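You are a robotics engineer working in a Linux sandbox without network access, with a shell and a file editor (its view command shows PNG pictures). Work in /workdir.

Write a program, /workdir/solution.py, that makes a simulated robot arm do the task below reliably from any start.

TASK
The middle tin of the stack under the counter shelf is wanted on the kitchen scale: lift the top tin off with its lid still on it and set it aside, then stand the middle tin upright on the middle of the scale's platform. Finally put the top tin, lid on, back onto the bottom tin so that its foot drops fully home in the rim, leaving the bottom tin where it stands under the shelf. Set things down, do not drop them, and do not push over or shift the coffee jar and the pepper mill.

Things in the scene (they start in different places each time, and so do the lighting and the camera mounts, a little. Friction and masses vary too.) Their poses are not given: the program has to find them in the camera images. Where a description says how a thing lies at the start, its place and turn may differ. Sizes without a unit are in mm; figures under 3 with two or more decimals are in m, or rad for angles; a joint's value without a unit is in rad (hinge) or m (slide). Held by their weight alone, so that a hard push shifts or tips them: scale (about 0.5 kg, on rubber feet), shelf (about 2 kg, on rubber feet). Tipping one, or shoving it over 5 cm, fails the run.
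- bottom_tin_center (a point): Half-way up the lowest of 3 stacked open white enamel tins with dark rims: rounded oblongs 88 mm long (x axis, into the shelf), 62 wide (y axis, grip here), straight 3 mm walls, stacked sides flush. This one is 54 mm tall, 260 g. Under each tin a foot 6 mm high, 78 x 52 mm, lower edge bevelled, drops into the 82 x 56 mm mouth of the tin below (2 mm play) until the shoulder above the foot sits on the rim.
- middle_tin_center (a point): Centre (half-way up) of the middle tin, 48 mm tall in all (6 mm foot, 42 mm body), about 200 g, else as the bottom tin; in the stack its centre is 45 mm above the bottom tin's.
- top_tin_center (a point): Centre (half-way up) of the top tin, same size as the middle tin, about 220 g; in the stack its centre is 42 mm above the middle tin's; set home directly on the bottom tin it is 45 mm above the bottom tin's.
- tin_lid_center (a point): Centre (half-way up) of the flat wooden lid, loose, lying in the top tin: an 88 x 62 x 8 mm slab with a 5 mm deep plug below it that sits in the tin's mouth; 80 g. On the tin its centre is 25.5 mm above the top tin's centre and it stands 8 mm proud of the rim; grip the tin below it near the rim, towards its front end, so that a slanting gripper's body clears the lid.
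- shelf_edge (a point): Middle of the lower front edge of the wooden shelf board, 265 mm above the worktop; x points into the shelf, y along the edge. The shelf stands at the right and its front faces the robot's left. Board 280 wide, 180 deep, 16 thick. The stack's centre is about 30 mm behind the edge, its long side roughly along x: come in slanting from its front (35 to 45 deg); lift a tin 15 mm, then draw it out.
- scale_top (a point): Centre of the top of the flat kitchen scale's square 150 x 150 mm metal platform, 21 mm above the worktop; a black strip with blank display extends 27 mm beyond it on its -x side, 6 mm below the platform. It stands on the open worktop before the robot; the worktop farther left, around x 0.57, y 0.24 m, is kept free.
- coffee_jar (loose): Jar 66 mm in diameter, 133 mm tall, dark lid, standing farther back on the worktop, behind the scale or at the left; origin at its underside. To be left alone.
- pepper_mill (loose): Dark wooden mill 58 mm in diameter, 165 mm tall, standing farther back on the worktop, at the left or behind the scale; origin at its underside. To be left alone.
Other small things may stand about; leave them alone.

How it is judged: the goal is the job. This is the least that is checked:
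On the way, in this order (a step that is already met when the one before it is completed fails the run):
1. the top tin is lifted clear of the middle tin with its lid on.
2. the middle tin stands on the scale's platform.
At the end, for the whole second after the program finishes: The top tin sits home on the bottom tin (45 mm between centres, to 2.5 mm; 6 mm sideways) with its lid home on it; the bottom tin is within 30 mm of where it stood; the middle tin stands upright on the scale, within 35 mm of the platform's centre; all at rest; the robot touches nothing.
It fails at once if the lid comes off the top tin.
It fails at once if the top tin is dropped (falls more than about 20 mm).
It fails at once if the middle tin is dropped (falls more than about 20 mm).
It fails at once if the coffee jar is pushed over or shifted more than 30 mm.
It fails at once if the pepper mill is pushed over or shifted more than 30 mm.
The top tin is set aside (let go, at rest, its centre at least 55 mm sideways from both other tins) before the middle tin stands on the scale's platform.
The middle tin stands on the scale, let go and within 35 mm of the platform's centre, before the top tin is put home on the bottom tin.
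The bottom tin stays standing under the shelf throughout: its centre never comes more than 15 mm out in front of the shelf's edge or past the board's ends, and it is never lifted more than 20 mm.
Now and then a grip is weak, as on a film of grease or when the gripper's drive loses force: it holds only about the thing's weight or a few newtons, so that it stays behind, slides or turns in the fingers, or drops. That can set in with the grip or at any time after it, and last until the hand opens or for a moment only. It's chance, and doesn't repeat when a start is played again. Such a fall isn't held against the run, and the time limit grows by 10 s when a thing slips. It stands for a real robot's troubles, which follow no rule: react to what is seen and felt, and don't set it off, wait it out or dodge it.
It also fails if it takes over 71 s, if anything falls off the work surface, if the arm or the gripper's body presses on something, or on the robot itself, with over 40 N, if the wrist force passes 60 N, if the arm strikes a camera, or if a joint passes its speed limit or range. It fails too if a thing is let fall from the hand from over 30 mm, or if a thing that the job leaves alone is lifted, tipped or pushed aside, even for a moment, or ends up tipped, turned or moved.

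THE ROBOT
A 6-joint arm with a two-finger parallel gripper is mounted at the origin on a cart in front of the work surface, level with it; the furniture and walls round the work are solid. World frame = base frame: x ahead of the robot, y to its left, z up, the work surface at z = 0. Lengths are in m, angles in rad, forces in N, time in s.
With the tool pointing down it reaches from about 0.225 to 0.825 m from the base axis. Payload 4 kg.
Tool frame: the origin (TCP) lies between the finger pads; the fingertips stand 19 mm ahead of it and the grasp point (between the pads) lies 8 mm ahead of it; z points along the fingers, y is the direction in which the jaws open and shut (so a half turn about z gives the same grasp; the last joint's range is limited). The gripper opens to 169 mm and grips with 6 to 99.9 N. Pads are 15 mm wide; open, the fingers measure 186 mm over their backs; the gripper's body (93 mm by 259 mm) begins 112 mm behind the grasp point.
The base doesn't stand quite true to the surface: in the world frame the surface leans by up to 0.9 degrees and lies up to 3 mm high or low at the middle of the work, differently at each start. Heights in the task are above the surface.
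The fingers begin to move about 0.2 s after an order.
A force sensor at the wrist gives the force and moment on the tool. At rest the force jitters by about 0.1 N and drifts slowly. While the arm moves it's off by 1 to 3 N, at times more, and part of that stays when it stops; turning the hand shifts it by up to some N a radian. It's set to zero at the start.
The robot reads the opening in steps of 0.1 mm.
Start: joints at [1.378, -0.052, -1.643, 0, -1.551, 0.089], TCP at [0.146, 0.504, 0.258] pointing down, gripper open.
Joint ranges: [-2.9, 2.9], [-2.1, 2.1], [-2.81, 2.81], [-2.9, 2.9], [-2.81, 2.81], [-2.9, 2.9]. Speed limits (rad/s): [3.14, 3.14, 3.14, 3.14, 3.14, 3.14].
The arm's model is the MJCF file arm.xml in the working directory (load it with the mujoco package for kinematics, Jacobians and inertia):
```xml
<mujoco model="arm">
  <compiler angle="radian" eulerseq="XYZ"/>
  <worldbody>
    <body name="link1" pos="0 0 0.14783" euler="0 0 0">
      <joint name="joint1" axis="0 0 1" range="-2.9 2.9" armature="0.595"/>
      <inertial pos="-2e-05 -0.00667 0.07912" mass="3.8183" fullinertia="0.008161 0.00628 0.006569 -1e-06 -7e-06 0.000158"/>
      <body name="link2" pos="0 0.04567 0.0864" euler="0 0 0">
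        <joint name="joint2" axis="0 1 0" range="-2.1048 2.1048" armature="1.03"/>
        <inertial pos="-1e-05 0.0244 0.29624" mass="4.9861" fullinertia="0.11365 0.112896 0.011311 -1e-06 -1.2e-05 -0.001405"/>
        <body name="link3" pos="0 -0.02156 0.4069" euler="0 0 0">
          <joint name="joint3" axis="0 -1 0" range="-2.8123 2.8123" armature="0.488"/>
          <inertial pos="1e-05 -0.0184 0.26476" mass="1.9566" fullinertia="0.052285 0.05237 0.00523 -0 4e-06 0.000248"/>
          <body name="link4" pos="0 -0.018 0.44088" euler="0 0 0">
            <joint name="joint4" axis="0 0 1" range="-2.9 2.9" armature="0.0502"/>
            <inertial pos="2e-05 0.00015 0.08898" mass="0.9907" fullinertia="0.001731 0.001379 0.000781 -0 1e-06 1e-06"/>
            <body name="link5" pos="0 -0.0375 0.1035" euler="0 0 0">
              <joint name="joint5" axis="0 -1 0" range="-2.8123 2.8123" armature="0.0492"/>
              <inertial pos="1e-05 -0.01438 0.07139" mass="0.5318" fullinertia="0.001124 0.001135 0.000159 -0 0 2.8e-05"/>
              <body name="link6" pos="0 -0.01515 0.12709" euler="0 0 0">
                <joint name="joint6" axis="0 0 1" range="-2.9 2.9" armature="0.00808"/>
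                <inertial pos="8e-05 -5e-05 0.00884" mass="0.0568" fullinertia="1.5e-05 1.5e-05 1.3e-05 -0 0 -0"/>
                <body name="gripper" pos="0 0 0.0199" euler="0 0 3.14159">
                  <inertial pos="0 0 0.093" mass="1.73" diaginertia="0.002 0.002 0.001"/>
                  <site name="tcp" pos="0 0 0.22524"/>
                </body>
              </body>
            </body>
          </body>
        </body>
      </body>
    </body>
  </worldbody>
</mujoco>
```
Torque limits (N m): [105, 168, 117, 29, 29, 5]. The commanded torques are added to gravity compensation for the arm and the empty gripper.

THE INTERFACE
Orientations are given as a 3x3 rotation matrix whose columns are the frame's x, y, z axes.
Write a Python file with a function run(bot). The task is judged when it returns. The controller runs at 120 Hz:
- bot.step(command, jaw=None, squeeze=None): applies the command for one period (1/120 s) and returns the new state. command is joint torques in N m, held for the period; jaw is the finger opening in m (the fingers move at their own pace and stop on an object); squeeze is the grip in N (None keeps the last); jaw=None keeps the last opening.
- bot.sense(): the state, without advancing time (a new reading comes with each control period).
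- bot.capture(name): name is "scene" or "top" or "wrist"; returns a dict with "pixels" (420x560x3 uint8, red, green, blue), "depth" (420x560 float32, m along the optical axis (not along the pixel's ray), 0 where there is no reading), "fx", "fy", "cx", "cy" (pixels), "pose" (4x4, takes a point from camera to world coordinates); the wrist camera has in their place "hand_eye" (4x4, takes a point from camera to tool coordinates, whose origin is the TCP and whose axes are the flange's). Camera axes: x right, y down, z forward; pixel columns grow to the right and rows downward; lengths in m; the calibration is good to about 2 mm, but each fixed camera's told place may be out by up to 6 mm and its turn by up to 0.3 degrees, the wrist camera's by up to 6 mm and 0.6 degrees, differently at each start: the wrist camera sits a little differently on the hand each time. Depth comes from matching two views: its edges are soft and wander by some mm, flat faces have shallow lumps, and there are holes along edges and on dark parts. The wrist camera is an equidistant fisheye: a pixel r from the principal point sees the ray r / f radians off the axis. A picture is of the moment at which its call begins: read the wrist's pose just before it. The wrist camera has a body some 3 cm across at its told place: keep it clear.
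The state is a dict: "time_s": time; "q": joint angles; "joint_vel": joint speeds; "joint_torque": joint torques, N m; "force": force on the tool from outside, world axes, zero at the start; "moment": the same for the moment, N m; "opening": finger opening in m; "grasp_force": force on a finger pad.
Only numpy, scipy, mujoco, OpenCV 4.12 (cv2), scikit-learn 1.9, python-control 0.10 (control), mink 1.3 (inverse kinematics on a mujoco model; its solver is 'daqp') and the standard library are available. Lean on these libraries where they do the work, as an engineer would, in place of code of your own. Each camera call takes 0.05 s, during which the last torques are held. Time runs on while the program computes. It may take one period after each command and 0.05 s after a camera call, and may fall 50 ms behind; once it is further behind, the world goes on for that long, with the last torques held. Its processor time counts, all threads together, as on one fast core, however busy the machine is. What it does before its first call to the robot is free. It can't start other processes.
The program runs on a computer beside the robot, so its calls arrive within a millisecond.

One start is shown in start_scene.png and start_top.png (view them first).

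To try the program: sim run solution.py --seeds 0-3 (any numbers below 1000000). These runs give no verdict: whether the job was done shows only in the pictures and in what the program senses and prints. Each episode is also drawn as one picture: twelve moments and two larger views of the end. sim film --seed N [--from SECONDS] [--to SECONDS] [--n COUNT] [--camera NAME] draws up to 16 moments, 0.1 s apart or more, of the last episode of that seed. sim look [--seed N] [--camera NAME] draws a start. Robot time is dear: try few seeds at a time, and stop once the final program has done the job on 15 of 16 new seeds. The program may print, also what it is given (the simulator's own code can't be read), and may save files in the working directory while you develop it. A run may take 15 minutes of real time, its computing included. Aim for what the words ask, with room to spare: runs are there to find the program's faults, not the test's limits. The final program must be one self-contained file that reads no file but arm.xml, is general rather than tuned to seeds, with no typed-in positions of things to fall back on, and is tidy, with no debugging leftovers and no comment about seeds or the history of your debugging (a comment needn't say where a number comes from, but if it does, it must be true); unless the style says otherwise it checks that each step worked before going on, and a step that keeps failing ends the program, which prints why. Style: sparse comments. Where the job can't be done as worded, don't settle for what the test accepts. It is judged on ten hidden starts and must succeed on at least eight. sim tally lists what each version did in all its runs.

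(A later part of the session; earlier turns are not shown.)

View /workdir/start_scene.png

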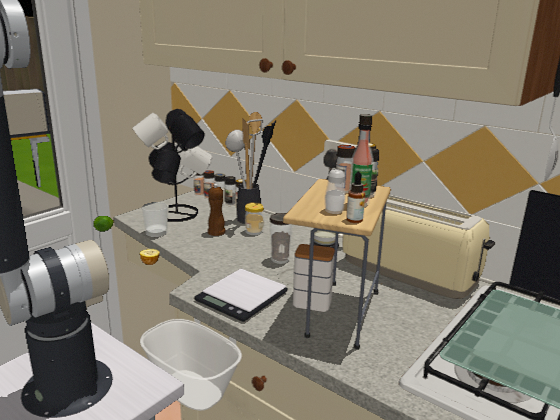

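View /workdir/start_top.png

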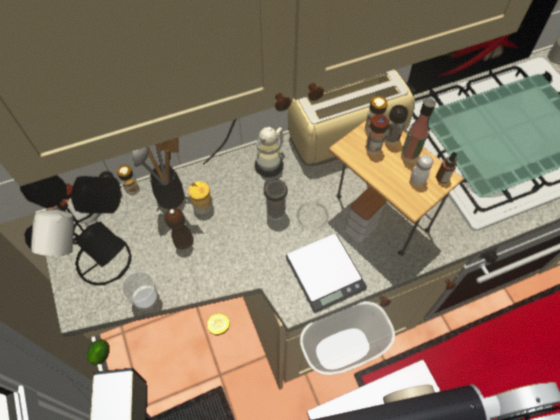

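```bash
cd /workdir; cat > solution.py <<'E'
"""Moves the middle tin of a stack under a shelf onto the scale and restacks the top tin.

Poses are 4x4 matrices in the world. A tin's frame lies at the middle of its rim, x along
its length, z up. The hand's frame lies at the grasp point and is level, x ahead, when the
fingers slant down by SLANT.
"""
from dataclasses import dataclass

import cv2
import mujoco
import numpy as np
from scipy import ndimage
from scipy.optimize import least_squares
from scipy.spatial.transform import Rotation

DT = 1 / 120
SLANT = np.radians(35)
JAW_OPEN = 0.092
SQUEEZE = 45.0

TIN_HALF = np.array([0.044, 0.031])
TIN_CORNER = 0.012
TIN_BODY = 0.042
TIN_HEIGHT = 0.048
WALL = 0.003
LID = 0.008
STACK_HEIGHT = 0.138
SCALE_HEIGHT = 0.021
SCALE_SIDE = 0.150
BOARD_HEIGHT = 0.281

LIFT = 0.017
HOVER = 0.012
DRAW = 0.125
ATTEMPTS = 4


class Failure(Exception):
    """The job cannot go on."""


class Retry(Exception):
    """A step went wrong and can be tried again."""


# ---------------------------------------------------------------- geometry

def pose(x=0.0, y=0.0, z=0.0, yaw=0.0, pitch=0.0, roll=0.0):
    T = np.eye(4)
    T[:3, :3] = Rotation.from_euler("ZYX", [yaw, pitch, roll]).as_matrix()
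    T[:3, 3] = x, y, z
    return T


def coords(T):
    return np.r_[T[:3, 3], Rotation.from_matrix(T[:3, :3]).as_euler("ZYX")]


def apply(T, points):
    return points @ T[:3, :3].T + T[:3, 3]


def relative(frame, T):
    return np.linalg.solve(frame, T)


def raised(T, dz):
    return pose(z=dz) @ T


def heading(T):
    return np.arctan2(-T[0, 1], T[1, 1])


def tilt(T):
    return np.arccos(np.clip(T[2, 2], -1, 1))


def apart(A, B):
    return np.linalg.norm(A[:2, 3] - B[:2, 3])


def lattice(*spans, step=0.02):
    axes = [np.linspace(a, b, int(np.ceil((b - a) / step)) + 1) for a, b in spans]
    return np.stack(np.meshgrid(*axes, indexing="ij"), -1).reshape(-1, len(spans))


def oblong(xy, near_yaw):
    """Centre, long side, short side and the long side's direction nearest to near_yaw."""
    centre, (a, b), angle = cv2.minAreaRect(xy.astype(np.float32))
    yaw = np.radians(angle + (90 if b > a else 0))
    yaw = near_yaw + (yaw - near_yaw + np.pi / 2) % np.pi - np.pi / 2
    return np.array(centre), max(a, b), min(a, b), yaw


def patches(points, cell):
    """Splits points into patches that hang together seen from above, the largest first."""
    if len(points) == 0:
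        return []
    index = tuple(((points[:, :2] - points[:, :2].min(0)) / cell).astype(int).T + 2)
    grid = np.zeros([i.max() + 3 for i in index], bool)
    grid[index] = True
    labels = ndimage.label(ndimage.binary_opening(ndimage.binary_closing(grid)))[0][index]
    found = [points[labels == k] for k in np.unique(labels[labels > 0])]
    return sorted(found, key=len, reverse=True)


HAND_TO_TOOL = pose(pitch=SLANT - np.pi / 2, roll=np.pi) @ pose(z=-0.008)
TOOL_TO_HAND = np.linalg.inv(HAND_TO_TOOL)


# ---------------------------------------------------------------- arm

class Arm:
    """Tracks hand poses by computed torque with friction compensation."""

    BANDWIDTH = 24.0
    STIFFNESS = np.array([600, 1200, 900, 90, 90, 25])
    DAMPING = np.array([0, 15, 12, 1.2, 1.2, 0.1])
    COULOMB = np.array([1.7, 3.7, 3.6, 0.72, 0.66, 0.09])
    VISCOUS = np.array([2.0, 2.0, 2.2, 0.45, 0.6, 0.46])

    def __init__(self, bot):
        self.bot = bot
        self.model = mujoco.MjModel.from_xml_path("arm.xml")
        self.model.opt.gravity[:] = 0
        self.data = mujoco.MjData(self.model)
        self.state = bot.sense()
        self.q = self.state["q"].copy()
        self.v = np.zeros(6)
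        self.integral = np.zeros(6)
        self.force = np.zeros(3)
        self.moment = np.zeros(3)
        self.jaw = JAW_OPEN
        self.squeeze = SQUEEZE

    def kinematics(self, q):
        self.data.qpos[:] = q
        mujoco.mj_kinematics(self.model, self.data)
        mujoco.mj_comPos(self.model, self.data)
        tool, J = np.eye(4), np.zeros((6, 6))
        tool[:3, :3] = self.data.site_xmat[0].reshape(3, 3)
        tool[:3, 3] = self.data.site_xpos[0]
        mujoco.mj_jacSite(self.model, self.data, J[:3], J[3:], 0)
        return tool, J

    @property
    def hand(self):
        return self.kinematics(self.state["q"])[0] @ TOOL_TO_HAND

    @property
    def target(self):
        return self.kinematics(self.q)[0] @ TOOL_TO_HAND

    def solve(self, hand, q):
        """Joint angles near q for a hand pose, or None."""
        goal = hand @ HAND_TO_TOOL
        for _ in range(40):
            tool, J = self.kinematics(q)
            turn = Rotation.from_matrix(goal[:3, :3] @ tool[:3, :3].T).as_rotvec()
            error = np.r_[goal[:3, 3] - tool[:3, 3], turn]
            if np.abs(error).max() < 1e-8:
                return q if np.all(np.abs(q) < self.model.jnt_range[:, 1] - 0.05) else None
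            step = np.linalg.solve(J.T @ J + 1e-7 * np.eye(6), J.T @ error)
            q = q + step * min(1.0, 0.3 / np.abs(step).max())
        return None

    def comfortable(self, hand):
        """Whether the pose is well clear of the joint limits and the wrist singularity."""
        q = self.solve(hand, self.q)
        return q is not None and q[4] < -0.55 and np.all(np.abs(q) < self.model.jnt_range[:, 1] - 0.2)

    def tick(self, q=None):
        q = self.q if q is None else q
        v = (q - self.q) / DT
        error, rate_error = self.q - self.state["q"], (v + self.v) / 2 - self.state["joint_vel"]
        w = self.BANDWIDTH
        self.data.qpos[:] = self.state["q"]
        self.data.qvel[:] = v
        mujoco.mj_forward(self.model, self.data)
        spring, inertial = np.zeros(6), np.zeros(6)
        mujoco.mj_mulM(self.model, self.data, spring, w * w * error)
        mujoco.mj_mulM(self.model, self.data, inertial, (v - self.v) / DT + 1.5 * w * rate_error)
        spring += self.STIFFNESS * error
        limit = 2 * self.COULOMB + 0.8
        self.integral = np.clip(self.integral + 4 * DT * spring, -limit, limit)
        friction = self.COULOMB * np.tanh(v / 0.004) + self.VISCOUS * v
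        torque = inertial + spring + self.DAMPING * rate_error + self.integral + friction
        self.state = self.bot.step(torque + self.data.qfrc_bias, jaw=self.jaw, squeeze=self.squeeze)
        self.q, self.v = q, v
        self.force += 0.2 * (self.state["force"] - self.force)
        self.moment += 0.2 * (self.state["moment"] - self.moment)

    def wait(self, seconds):
        for _ in range(round(seconds / DT)):
            self.tick()

    def follow(self, path, duration, stop):
        """Follows path(t); brakes along it and returns False once stop() holds."""
        t, rate, stopped = 0.0, 1.0, False
        while t < duration and rate > 0:
            stopped = stopped or (stop is not None and stop())
            if stopped:
                rate = max(0.0, rate - rate * 6.0 * DT / max(np.abs(self.v).max(), 1e-6))
            t = min(duration, t + rate * DT)
            q = self.solve(pose(*path(t)), self.q)
            if q is None or np.abs(q - self.q).max() > 2.8 * DT:
                raise Failure("the arm cannot follow the path")
            self.tick(q)
        return not stopped

    def move(self, *waypoints, speed=0.3, stop=None):
        """Runs through the waypoints on overlapping minimum-jerk legs."""
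        start = coords(self.target)
        legs = np.diff([start] + [coords(w) for w in waypoints], axis=0)
        sizes = np.maximum(np.linalg.norm(legs[:, :3], axis=1), 0.3 * np.linalg.norm(legs[:, 3:], axis=1))
        legs, sizes = legs[sizes > 1e-6], sizes[sizes > 1e-6]
        if len(legs) == 0:
            return True
        times = np.maximum(1.875 * sizes / speed, 0.15 + np.sqrt(5.0 * sizes))
        starts = np.r_[0, np.cumsum(times[:-1] - 0.35 * np.minimum(times[:-1], times[1:]))]

        def path(t):
            u = np.clip((t - starts) / times, 0, 1)
            return start + (u ** 3 * (10 - 15 * u + 6 * u * u)) @ legs

        return self.follow(path, starts[-1] + times[-1], stop)

    def lower(self, depth, push, speed=0.02):
        """Goes down by up to depth; returns whether something pushed back that hard."""
        start, base = coords(self.target), self.force[2]
        down = np.array([0, 0, -speed, 0, 0, 0])
        return not self.follow(lambda t: start + down * (t + 0.08 * np.expm1(-t / 0.08)),
                               depth / speed + 0.08, lambda: self.force[2] - base > push)

    def relax(self):
        """Takes the present posture as the target, so that the arm stops pushing."""
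        self.q, self.v = self.state["q"].copy(), np.zeros(6)

    def close(self):
        """Shuts the fingers gently; returns whether they hold something as wide as a tin."""
        width = 2 * TIN_HALF[1]
        self.squeeze = SQUEEZE
        for self.jaw in np.linspace(width + 0.010, width - 0.004, 42):
            self.tick()
        self.jaw = width - 0.03
        self.wait(0.45)
        return abs(self.state["opening"] - width) < 0.004

    def open(self):
        self.jaw = JAW_OPEN
        for _ in range(240):
            self.tick()
            if self.state["opening"] > JAW_OPEN - 0.004:
                return
        raise Failure("the fingers do not open")


# ---------------------------------------------------------------- cameras

class View:
    """A picture with the world point behind each pixel."""

    def __init__(self, shot, camera, fisheye=False):
        self.camera = camera
        self.focal = np.array([shot["fx"], shot["fy"]])
        self.centre = np.array([shot["cx"], shot["cy"]])
        self.fisheye = fisheye
        self.rgb = shot["pixels"].astype(np.float32)
        self.grey = cv2.cvtColor(self.rgb, cv2.COLOR_RGB2GRAY)
        depth = shot["depth"]
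        rows, columns = np.indices(depth.shape)
        self.points = camera[:3, 3] + self.rays(np.stack([columns, rows], -1)) * depth[..., None]
        kernel = np.ones((3, 3), np.uint8)
        jump = cv2.dilate(depth, kernel) - cv2.erode(np.where(depth > 0, depth, np.float32(9)), kernel)
        self.valid = (depth > 0) & (jump < 12 * depth / shot["fx"])

    def rays(self, pixels):
        xy = (pixels - self.centre) / self.focal
        if self.fisheye:
            angle = np.hypot(xy[..., :1], xy[..., 1:]) + 1e-12
            xy = xy * (np.tan(angle) / angle)
        return xy @ self.camera[:3, :2].T + self.camera[:3, 2]

    def project(self, points):
        local = apply(np.linalg.inv(self.camera), points)
        radius = np.hypot(local[..., :1], local[..., 1:2]) + 1e-12
        gain = np.arctan2(radius, local[..., 2:]) / radius if self.fisheye else 1 / local[..., 2:]
        return local[..., :2] * gain * self.focal + self.centre

    def sample(self, image, points):
        pixels = self.project(points)
        return ndimage.map_coordinates(image, [pixels[..., 1], pixels[..., 0]], order=1, mode="nearest")

    def worktop(self):
        """The worktop's plane, z = (x, y, 1) . plane."""
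        P = self.points[self.valid][::5]
        P = P[(P[:, 0] > 0.3) & (P[:, 0] < 0.8) & (np.abs(P[:, 1]) < 0.45) & (np.abs(P[:, 2]) < 0.04)]
        if len(P) < 500:
            raise Failure("the worktop is not in view")
        A = np.c_[P[:, :2], np.ones(len(P))]
        plane = np.array([0, 0, np.percentile(P[:, 2], 35)])
        for band in (0.012, 0.008, 0.005, 0.004):
            near = np.abs(P[:, 2] - A @ plane) < band
            plane = np.linalg.lstsq(A[near], P[near, 2], rcond=None)[0]
        return plane

    def relief(self, plane):
        """Rows of x, y, height above the worktop and brightness."""
        P = self.points[self.valid]
        return np.c_[P[:, :2], P[:, 2] - P[:, :2] @ plane[:2] - plane[2], self.grey[self.valid]]


class WristCamera:
    # Where the gripper's parts appear in the tool frame when the camera sits as told.
    FINGER_X = 0.0046
    BODY_END_Z = -0.124

    def __init__(self, arm):
        self.arm = arm
        self.correction = np.eye(4)

    def capture(self):
        tool = self.arm.hand @ HAND_TO_TOOL
        return tool, self.arm.bot.capture("wrist")

    def calibrate(self):
        """Finds how far the camera sits from its told place by looking at the open gripper."""
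        shot = self.capture()[1]
        x, y, z = View(shot, shot["hand_eye"], fisheye=True).points[shot["depth"] > 0].T
        fingers = (z > -0.04) & (z < 0.01) & (np.abs(x) < 0.02) & (np.abs(np.abs(y) - JAW_OPEN / 2 - 0.005) < 0.015)
        body = (z < -0.1) & (np.abs(y) < 0.025)
        left, right = y[fingers & (y > 0)], y[fingers & (y < 0)]
        if min(len(left), len(right), body.sum()) < 30:
            raise Failure("the wrist camera does not see the gripper")
        face = body & (np.abs(x - np.median(x[body & (np.abs(z + 0.145) < 0.01)])) < 0.0015)
        self.correction = pose(self.FINGER_X - np.percentile(x[fingers], 80),
                               -(np.median(left) + np.median(right)) / 2,
                               self.BODY_END_Z - np.percentile(z[face], 99.5))

    def look(self):
        self.arm.wait(0.15)
        tool, shot = self.capture()
        view = View(shot, tool @ self.correction @ shot["hand_eye"], fisheye=True)
        x, y, z = np.moveaxis(apply(np.linalg.inv(tool), view.points), -1, 0)
        outward = np.abs(y) - self.arm.state["opening"] / 2
        fingers = (z < 0.024) & (np.abs(x) < 0.012) & (outward > -0.002) & (outward < 0.02)
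        own = (shot["depth"] > 0) & (fingers | (z < -0.06))
        view.hidden = cv2.dilate(own.astype(np.float32), np.ones((7, 7), np.uint8))
        view.valid &= view.hidden == 0
        return view


# ---------------------------------------------------------------- tins

def outline_distance(points):
    """Signed distance from a tin's outline seen from above."""
    d = np.abs(points[..., :2]) - TIN_HALF + TIN_CORNER
    return corner_distance(d[..., 0], d[..., 1]) - TIN_CORNER


def corner_distance(a, b):
    return np.hypot(np.maximum(a, 0), np.maximum(b, 0)) + np.minimum(np.maximum(a, b), 0)


def outline():
    """Points round a tin's rim and their outward normals."""
    angle = np.linspace(0, 2 * np.pi, 120, endpoint=False)
    around = 1.2 * TIN_HALF * np.c_[np.cos(angle), np.sin(angle)]
    core = np.clip(around, TIN_CORNER - TIN_HALF, TIN_HALF - TIN_CORNER)
    normals = (around - core) / np.linalg.norm(around - core, axis=1, keepdims=True)
    return np.c_[core + TIN_CORNER * normals, 0 * angle], np.c_[normals, 0 * angle]


@dataclass(eq=False)
class Tin:
    name: str
    lidded: bool
    pose: np.ndarray

    @property
    def grip(self):
        """The hand in the tin's frame; further forward under a lid, so that the pads miss it."""
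        return pose(-0.013, 0, -0.025) if self.lidded else pose(0.002, 0, -0.021)

    def distance(self, local):
        """Signed distance of points in the tin's frame from its surface."""
        side, z = outline_distance(local), local[..., 2]
        if self.lidded:
            return corner_distance(side, np.maximum(z - LID, -TIN_BODY - z))
        return corner_distance(np.abs(side + WALL / 2) - WALL / 2, np.maximum(z, -TIN_BODY - z))

    def edges(self, view, T):
        """Rays to the lid's edge or the dark rim near pose T, and the edge's heights in the tin."""
        points, normals = outline()
        offsets = np.arange(-0.008, 0.0081, 0.00025)
        if self.lidded:
            facing = np.sum(normals * (relative(T, view.camera)[:3, 3] - points), axis=1) > 0
            points[:, 2] = np.where(facing, 0.001, LID - 0.001)
        else:
            points -= WALL / 2 * normals
        probes = apply(T, points[:, None] + offsets[:, None] * normals[:, None])
        if self.lidded:
            redness = view.sample(view.rgb[..., 0] - view.rgb[..., 1], probes)
            response = -ndimage.gaussian_filter1d(redness, 3, order=1, mode="nearest")
            least = 0.6
        else:
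            grey = ndimage.gaussian_filter1d(view.sample(view.grey, probes), 3, mode="nearest")
            response = ndimage.black_tophat(grey, size=(1, 29), mode="nearest")
            least = 12.0
        response[:, np.abs(offsets) > 0.005] = 0
        rows, best = np.arange(len(points)), response.argmax(1)
        hits = probes[rows, best]
        clear = (response[rows, best] > least) & (view.sample(view.hidden, hits) == 0)
        return view.rays(view.project(hits[clear])), points[clear, 2]

    def refine(self, view, cloud, T, band, use_edges):
        local = apply(np.linalg.inv(T), cloud)
        local = local[(np.abs(self.distance(local)) < band) & (local[:, 2] > 0.008 - TIN_BODY)]
        if len(local) < 60:
            return T
        local = local[::len(local) // 500 + 1]
        rays, heights = self.edges(view, T) if use_edges else (np.zeros((0, 3)), np.zeros(0))
        rays, eye = rays @ T[:3, :3], relative(T, view.camera)[:3, 3]
        inset = 0 if self.lidded else WALL / 2

        def residuals(change):
            R = cv2.Rodrigues(change[3:] / 50)[0]
            shift = change[:3] / 1000
            origin, directions = (eye - shift) @ R, rays @ R
            crossings = origin + directions * ((heights - origin[2]) / directions[:, 2])[:, None]
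            return np.r_[1000 * self.distance((local - shift) @ R),
                         2500 * (outline_distance(crossings) + inset), 0.1 * change]

        change = least_squares(residuals, np.zeros(6), loss="soft_l1", f_scale=200 * band,
                               x_scale=5.0, ftol=1e-3, max_nfev=8).x
        step = pose(*change[:3] / 1000)
        step[:3, :3] = cv2.Rodrigues(change[3:] / 50)[0]
        return T @ step

    def agreement(self, view, T):
        """The share of the pixels that a tin at T would cover whose depth bears it out."""
        box = view.project(apply(T, lattice((-0.044, 0.044), (-0.031, 0.031), (-TIN_BODY, LID), step=1)))
        (u0, v0), (u1, v1) = np.maximum([box.min(0), box.max(0)], 0).astype(int)
        window = np.s_[v0:v1:4, u0:u1:4]
        seen = apply(np.linalg.inv(T), view.points[window][view.valid[window]])
        eye = relative(T, view.camera)[:3, 3]
        rays = (seen - eye) / np.linalg.norm(seen - eye, axis=1, keepdims=True)
        traced = np.tile(eye, (len(rays), 1))
        for _ in range(20):
            traced += rays * self.distance(traced)[:, None]
        covered = self.distance(traced) < 0.0003
        if covered.sum() < 30:
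            return 0.0
        return np.mean(np.abs(self.distance(seen[covered])) < 0.0025)

    def find(self, view, guesses):
        """Updates the pose from the guess that fits best; returns whether the tin was seen."""
        cloud = view.points[::2, ::2][view.valid[::2, ::2]]
        best, best_score = None, 0.75
        for T in guesses:
            near = cloud[np.linalg.norm(cloud - T[:3, 3], axis=1) < 0.1]
            for band, use_edges in ((0.012, False), (0.005, True), (0.003, True)):
                T = self.refine(view, near, T, band, use_edges)
            score = self.agreement(view, T)
            if score > best_score:
                best, best_score = T, score
            if score > 0.9:
                break
        if best is not None:
            self.pose = best
        return best is not None


# ---------------------------------------------------------------- surroundings

def find_scale(relief):
    """The centre of the scale's platform."""
    level = relief[(np.abs(relief[:, 2] - SCALE_HEIGHT) < 0.008) & (relief[:, 0] > 0.3)]
    for patch in patches(level, 0.006):
        for platform in patches(patch[patch[:, 3] > 0.4 * np.median(patch[:, 3])], 0.006)[:1]:
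            centre, long, short, _ = oblong(platform[:, :2], 0)
            if long < SCALE_SIDE + 0.04 and short > SCALE_SIDE - 0.025:
                return centre
    raise Failure("the scale was not found")


def find_shelf(relief):
    """The middle of the board's front edge and the heading into the shelf."""
    level = relief[(np.abs(relief[:, 2] - BOARD_HEIGHT) < 0.012) & (relief[:, 0] > 0.3) & (relief[:, 1] < 0.1)]
    for patch in patches(level, 0.006):
        centre, long, short, along = oblong(patch[:, :2], 0)
        if 0.23 < long < 0.32 and 0.14 < short < 0.22:
            inward = along - np.pi / 2
            return centre - short / 2 * np.array([np.cos(inward), np.sin(inward)]), inward
    raise Failure("the shelf was not found")


class Terrain:
    """A height map of the worktop for keeping the hand and its load clear of things."""

    ORIGIN = np.array([0.0, -0.7])
    SHAPE = (200, 300)
    CELL = 0.005
    MARGINS = (0.010, 0.020, 0.030, 0.045)
    COSTS = (np.inf, 1.0, 0.25, 0.06)
    HAND = apply(HAND_TO_TOOL, np.vstack([
        lattice((-0.008, 0.008), (-0.055, 0.055), (-0.104, 0.019)),
        lattice((-0.047, 0.047), (-0.13, 0.13), (-0.225, -0.104)),
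        lattice((-0.045, 0.045), (-0.05, 0.05), (-0.42, -0.225), step=0.03),
        lattice((0.05, 0.09), (-0.01, 0.03), (-0.226, -0.186))]))
    LOAD = lattice((-0.046, 0.057), (-0.031, 0.031), (-0.027, -0.027))

    def __init__(self, relief, plane):
        self.plane = plane
        self.centres = self.ORIGIN + (np.moveaxis(np.indices(self.SHAPE), 0, -1) + 0.5) * self.CELL
        relief = relief[(relief[:, 0] > 0.32) & (relief[:, 2] > -0.01) & (relief[:, 2] < 0.42)
                        & (np.abs(relief[:, 1] - 0.05) < 0.74)]
        heights = np.full(self.SHAPE, -1, np.float32)
        np.maximum.at(heights, self.cells(relief), relief[:, 2])
        self.supported = ndimage.binary_closing(heights > -1, iterations=2)
        self.fixed = np.where(heights > 0.01, heights, np.float32(-1))
        self.layers = []

    def cells(self, points):
        index = np.clip((points[..., :2] - self.ORIGIN) // self.CELL, 0, np.subtract(self.SHAPE, 1))
        return tuple(np.moveaxis(index.astype(int), -1, 0))

    def ground(self, points):
        return points[..., :2] @ self.plane[:2] + self.plane[2]

    def standing(self, xy, height, yaw):
        return pose(*xy, self.ground(xy) + height, yaw)

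    def set_tins(self, poses):
        heights = self.fixed.copy()
        for T in poses:
            inside = outline_distance((self.centres - T[:2, 3]) @ T[:2, :2]) < 0
            heights[inside] = np.maximum(heights[inside], T[2, 3] - self.ground(T[:3, 3]) + LID)
        sizes = [2 * round(margin / self.CELL) + 1 for margin in self.MARGINS]
        self.layers = [cv2.dilate(heights, cv2.getStructuringElement(cv2.MORPH_ELLIPSE, (n, n))) for n in sizes]
        self.room = self.CELL * ndimage.distance_transform_edt(self.supported & (heights < 0))

    def crowding(self, hands, loaded=False):
        """A cost for each hand pose that grows as it comes near things."""
        shape = np.vstack([self.HAND, self.LOAD]) if loaded else self.HAND
        points = np.array([apply(T, shape) for T in hands])
        cells, heights = self.cells(points), points[..., 2] - self.ground(points) - 0.008
        return np.select([(layer[cells] > heights).any(1) for layer in self.layers], self.COSTS, 0.0)

    def route(self, start, goal, loaded):
        """Waypoints to goal at the lowest height that is clear."""
        best, best_cost = None, np.inf
        for height in np.arange(0.042, 0.25, 0.012):
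            z = self.ground(goal[:3, 3]) + height
            rises = [z - T[2, 3] if loaded else max(0, z - T[2, 3]) for T in (start, goal)]
            waypoints = [raised(start, rises[0]), raised(goal, rises[1]), goal]
            across = np.linspace(coords(waypoints[0]), coords(waypoints[1]), 20)
            crowding = self.crowding([pose(*c) for c in across], loaded)
            cost = crowding.max() + crowding.mean() + 2 * height
            if cost < best_cost:
                best, best_cost = waypoints, cost
            if not crowding.any():
                break
        if best is None:
            raise Failure("there is no clear way for the hand")
        return best


# ---------------------------------------------------------------- the job

class Job:
    def __init__(self, bot):
        self.arm = Arm(bot)
        self.wrist = WristCamera(self.arm)

    def say(self, text):
        print(f"{self.arm.state['time_s']:5.1f} s: {text}")

    def survey(self):
        """Finds shelf and scale from above, then scale and stack with the wrist camera."""
        shots = [self.arm.bot.capture("top") for _ in range(2)]
        views = [View(shot, shot["pose"]) for shot in shots]
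        relief = np.vstack([view.relief(view.worktop()) for view in views])
        rough_scale = find_scale(relief)
        edge, inward = find_shelf(relief)

        self.arm.move(pose(*rough_scale, 0.03, inward + 0.5, np.radians(25)) @ pose(-0.16, 0, 0.11), speed=0.5)
        self.wrist.calibrate()
        view = self.wrist.look()
        plane = view.worktop()
        self.scale = find_scale(view.relief(plane))
        offset = self.scale - rough_scale
        if np.linalg.norm(offset) > 0.03:
            raise Failure("the cameras disagree about the scale")
        relief[:, :2] += offset
        self.terrain = Terrain(relief, plane)
        self.terrain.set_tins([])
        self.shelf = self.terrain.standing(edge + offset, 0, inward)

        self.top = Tin("top tin", True, self.shelf @ pose(0.03, 0, STACK_HEIGHT))
        self.arm.move(self.standoff(self.top.pose @ self.top.grip))
        view = self.wrist.look()
        cloud = view.points[view.valid]
        local = apply(np.linalg.inv(self.top.pose), cloud)
        lids = patches(cloud[np.all(np.abs(local) < [0.09, 0.1, 0.015], axis=1) & (local[:, 2] > 0)], 0.003)
        guesses = []
        for lid in lids[:1]:
            centre, _, _, yaw = oblong(lid[:, :2], inward)
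            guesses.append(pose(*centre, np.median(lid[:, 2]) - LID, yaw))
        if not self.top.find(view, guesses + [self.top.pose]):
            raise Failure("the stack was not found under the shelf")
        self.middle = Tin("middle tin", False, raised(self.top.pose, -TIN_BODY))
        self.bottom = Tin("bottom tin", False, raised(self.top.pose, -2 * TIN_BODY))
        self.tins = (self.top, self.middle, self.bottom)

    def under_shelf(self, T):
        x, y = relative(self.shelf, T)[:2, 3]
        return x > -0.04 and abs(y) < 0.17

    def standoff(self, hand):
        """Where the open hand waits before a grasp and goes after it."""
        if self.under_shelf(hand):
            return hand @ pose(-0.085, 0, 0.02)
        return hand @ pose(-0.04, 0, 0.065)

    def porch(self, hand):
        """Where a carry begins or ends for a tin that is taken or left with the hand here."""
        return raised(hand @ pose(-DRAW) if self.under_shelf(hand) else hand, LIFT)

    def avoid(self, *tins):
        self.terrain.set_tins([tin.pose for tin in tins])

    def best_place(self, tin, options):
        """The tin pose, out of (cost, pose) options, that leaves the hand the most room."""
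        best, best_cost = None, np.inf
        for cost, T in sorted(options, key=lambda option: option[0]):
            if cost >= best_cost:
                break
            hands = [T @ tin.grip, self.standoff(T @ tin.grip)]
            cost += self.terrain.crowding(hands).max()
            if cost < best_cost and all(self.arm.comfortable(hand) for hand in hands):
                best, best_cost = T, cost
        if best is None:
            raise Failure(f"there is no room to set the {tin.name} down")
        return best

    def turned(self, tin, xy, height, cost=0.0):
        yaws = heading(self.shelf) + np.radians([-15, 0, 15, 30, 45])
        return [(cost + 0.1 * abs(yaw - heading(tin.pose)), self.terrain.standing(xy, height, yaw)) for yaw in yaws]

    def place_on_scale(self):
        self.avoid(self.top, self.bottom)
        return self.best_place(self.middle, self.turned(self.middle, self.scale, SCALE_HEIGHT + TIN_HEIGHT))

    def place_aside(self):
        """Bare worktop near the stack, if possible off the middle tin's way to the scale."""
        weighed = [T for _, T in self.turned(self.middle, self.scale, SCALE_HEIGHT + TIN_HEIGHT)]
        self.terrain.set_tins(weighed + [self.bottom.pose])
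        porch = self.porch(self.bottom.pose)[:2, 3]
        spots = porch + lattice((-0.3, 0.3), (-0.2, 0.6), step=0.015)
        room = self.terrain.room[self.terrain.cells(spots)]
        spots, room = spots[room > 0.07], room[room > 0.07]
        off_way = np.linalg.norm(spots[:, None] - np.linspace(porch, self.scale, 12), axis=2).min(1)
        costs = (np.linalg.norm(spots - porch, axis=1) + 4 * np.maximum(0, 0.11 - off_way)
                 + 5 * np.maximum(0, 0.095 - room))
        options = [option for xy, cost in zip(spots, costs) for option in self.turned(self.top, xy, TIN_HEIGHT, cost)]
        return self.best_place(self.top, options)

    def place_on_stack(self):
        return self.level(self.bottom.pose) @ pose(z=TIN_BODY)

    def level(self, T):
        """T stood square on the worktop, unless it really leans."""
        if tilt(T) > np.radians(4):
            return T
        a, b, _ = self.terrain.plane
        return pose(*T[:3, 3], 0, -a, b) @ pose(yaw=heading(T))

    def pick(self, tin):
        self.avoid(*self.tins)
        standoff = self.standoff(self.level(tin.pose) @ tin.grip)
        if apart(standoff, self.arm.target) > 0.04:
            self.arm.move(*self.terrain.route(self.arm.target, standoff, loaded=False), speed=0.4)
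            if not tin.find(self.wrist.look(), [tin.pose]):
                raise Failure(f"the {tin.name} is not where it was")
        grasp = self.level(tin.pose) @ tin.grip
        self.arm.move(self.standoff(grasp), grasp)
        if tin.find(self.wrist.look(), [tin.pose]):
            grasp = self.level(tin.pose) @ tin.grip
            self.arm.move(grasp)
        if not self.arm.close():
            raise Failure("missed")
        tin.find(self.wrist.look(), [tin.pose])
        self.arm.move(raised(grasp, LIFT))
        self.held(tin)
        return grasp

    def held(self, tin):
        view = self.wrist.look()
        inverse = np.linalg.inv(tin.grip)
        if not tin.find(view, [self.arm.hand @ pose(pitch=p) @ inverse for p in (0, 0.25, 0.5)]):
            raise Failure("lost")
        grip = relative(tin.pose, self.arm.hand)
        if tilt(grip) > 0.06 or np.linalg.norm(grip[:3, 3] - tin.grip[:3, 3]) > 0.005:
            self.arm.wait(1.5)
            self.wrist.look()
            raise Failure("slipped")
        return grip

    def transfer(self, tin, choose_place):
        place = choose_place()
        grasp = self.pick(tin)
        self.avoid(*(other for other in self.tins if other is not tin))
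        goal = place @ tin.grip
        start = self.porch(grasp)
        self.arm.move(start, *self.terrain.route(start, self.porch(goal), loaded=True), raised(goal, LIFT))
        grip = self.held(tin)
        goal = place @ grip
        self.arm.move(raised(goal, HOVER))
        self.arm.wait(0.1)
        touched = self.arm.lower(HOVER + 0.008, 5.0)
        self.say(f"touched {touched} {1000 * (self.arm.hand[:3, 3] - goal[:3, 3])}")
        self.arm.relax()
        tin.pose = self.arm.hand @ np.linalg.inv(grip)
        self.arm.open()
        self.arm.move(self.standoff(self.arm.target))
        tin.find(self.wrist.look(), [tin.pose])

    def run(self):
        self.survey()
        self.transfer(self.top, self.place_aside)
        self.transfer(self.middle, self.place_on_scale)
        self.avoid(*self.tins)
        self.arm.move(*self.terrain.route(self.arm.target, self.standoff(self.place_on_stack() @ self.top.grip), False))
        self.bottom.find(self.wrist.look(), [self.bottom.pose])
        self.transfer(self.top, self.place_on_stack)


def run(bot):
    cv2.setNumThreads(1)
    job = Job(bot)
    try:
        job.run()
    except Failure as failure:
        job.say(f"stopped: {failure}")
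E
cat > dev/off.py <<'E'
import sys,glob,pickle,time;sys.path.insert(0,'.')
from solution import *
np.set_printoptions(suppress=True,precision=2,linewidth=150)
class B:pass
ims=[]
for f in sorted(glob.glob('dev/c_*')+glob.glob('dev/p_*')):
    d=pickle.load(open(f,'rb'));t=time.time()
    v=View(d['top'],d['top']['pose']);pl=v.worktop();r=v.relief(pl);s=find_scale(r);e,a=find_shelf(r);T=Terrain(r,pl);T.set_tins([])
    c=None
    if 'wrist2' in d:
        w=WristCamera(None);c=[]
        for n in('wrist','wrist2'): w.capture=lambda:(0,d[n]);w.calibrate();c+=list(w.correction[:3,3]*1e3)
    print(s*1e3,e*1e3,round(np.degrees(a),1),round(time.time()-t,2),np.array(c))
    im=cv2.applyColorMap(np.clip(T.fixed*800+30,0,255).astype(np.uint8),cv2.COLORMAP_JET);im[T.fixed<0]=0;im[T.room>0]=90
    for p in(s,e):cv2.circle(im,[int(i) for i in T.cells(p)[::-1]],2,(255,255,255),-1)
    ims.append(im[::-1,::-1][:145])
cv2.imwrite('dev/o.png',cv2.resize(np.vstack([np.hstack(ims[i:i+3]) for i in range(0,18,3)]),None,fx=2,fy=2,interpolation=0))
for f in sorted(glob.glob('dev/w_*')):
    d=pickle.load(open(f,'rb'))
    for T,o,c in d['w']:
        a=B();a.wait=lambda s:0;a.state={'opening':o};w=WristCamera(a);w.capture=lambda:(T,c);t=time.time();v=w.look();t1=time.time()
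        tin=Tin('t',True,pose(*d['c'],.135,d['a'])@pose(0,.012));ok=tin.find(v,[tin.pose]);t2=time.time()
        print(ok,coords(tin.pose)*[1e3,1e3,1e3,57.3,57.3,57.3],np.array([tin.agreement(v,tin.pose),t1-t,t2-t1]),len(tin.edges(v,tin.pose)[0]))
E
cat > dev/ctl.py <<'E'
import sys;sys.path.insert(0,'.')
from solution import *
np.set_printoptions(suppress=True,precision=2,linewidth=150)
class Bot:
    def __init__(s,delay):
        s.m=mujoco.MjModel.from_xml_path('arm.xml');s.m.opt.gravity[:]=0;s.m.opt.timestep=DT/8;s.m.dof_frictionloss[:]=[1.7,4.2,3.7,.75,.68,.09];s.m.dof_damping[:]=Arm.VISCOUS;s.m.opt.noslip_iterations=5
        s.d=mujoco.MjData(s.m);s.d.qpos[:]=[1.378,-.052,-1.643,0,-1.551,.089];s.buf=[np.zeros(6)]*delay;s.E=[]
    def sense(s):return dict(q=s.d.qpos.copy(),joint_vel=s.d.qvel+np.random.randn(6)*1e-3,force=np.zeros(3),moment=np.zeros(3))
    def step(s,t,**k):
        s.E.append(np.r_[np.linalg.norm(a.hand[:3,3]-a.target[:3,3])*1e3,abs(s.d.qvel).max()])
        s.buf.append(t);s.d.qfrc_applied[:]=s.buf.pop(0);mujoco.mj_step(s.m,s.d,8);return s.sense()
for dl in(0,1):
    b=Bot(dl);a=Arm(b)
    for T in(pose(.48,.1,.03,-.9,.43)@pose(-.16,0,.11),pose(.5,-.1,.13,-1.4),pose(.5,-.2,.11,-1.4),pose(.501,-.2,.11,-1.4),pose(.5,-.2,.127,-1.4)):
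        b.E=[];a.move(T,speed=.5);a.wait(.15);print(dl,len(b.E)*DT,np.max(b.E,0),b.E[-1],a.q)
E
OMP_NUM_THREADS=1 python dev/off.py; python dev/ctl.py
```

View /workdir/dev/o.png

```text
[525.26  97.92] [ 494.69 -102.95] -72.7 0.17 [ 3.33 -2.95 -1.85  3.24 -2.65 -1.67]
[564.35  98.35] [ 492.36 -251.84] -86.3 0.12 [-2.96 -0.2   4.45 -3.16  0.14  4.61]
[538.74   7.08] [ 481.32 -297.51] -76.0 0.11 [ 0.76 -1.83  1.78  0.93 -1.98  1.83]
0 2.6916666666666664 [0.16 1.49] [0.16 0.  ] [ 0.92 -0.23 -2.04 -0.51 -1.49  1.91]
0 1.525 [0.25 0.63] [0.15 0.  ] [ 0.49  0.08 -2.14 -0.9  -1.43  2.26]
0 1.0166666666666666 [0.27 0.45] [0.04 0.  ] [ 0.28  0.03 -2.23 -1.02 -1.27  2.21]
0 0.375 [0.26 0.02] [0.26 0.  ] [ 0.28  0.03 -2.23 -1.02 -1.27  2.21]
0 0.6 [0.44 0.14] [0.21 0.  ] [ 0.28  0.   -2.23 -1.01 -1.29  2.18]
1 2.6916666666666664 [0.18 1.49] [0.11 0.  ] [ 0.92 -0.23 -2.04 -0.51 -1.49  1.91]
1 1.525 [0.28 0.63] [0.15 0.  ] [ 0.49  0.08 -2.14 -0.9  -1.43  2.26]
1 1.0166666666666666 [0.3  0.45] [0.09 0.  ] [ 0.28  0.03 -2.23 -1.02 -1.27  2.21]
1 0.375 [0.32 0.03] [0.32 0.  ] [ 0.28  0.03 -2.23 -1.02 -1.27  2.21]
1 0.6 [0.47 0.14] [0.18 0.  ] [ 0.28  0.   -2.23 -1.01 -1.29  2.18]
Traceback (most recent call last):
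  File "/workdir/dev/off.py", line 8, in <module>
    v=View(d['top'],d['top']['pose']);pl=v.worktop();r=v.relief(pl);s=find_scale(r);e,a=find_shelf(r);T=Terrain(r,pl);T.set_tins([])
                                                                      ~~~~~~~~~~^^^
  File "/workdir/solution.py", line 485, in find_scale
    raise Failure("the scale was not found")
solution.Failure: the scale was not found
```

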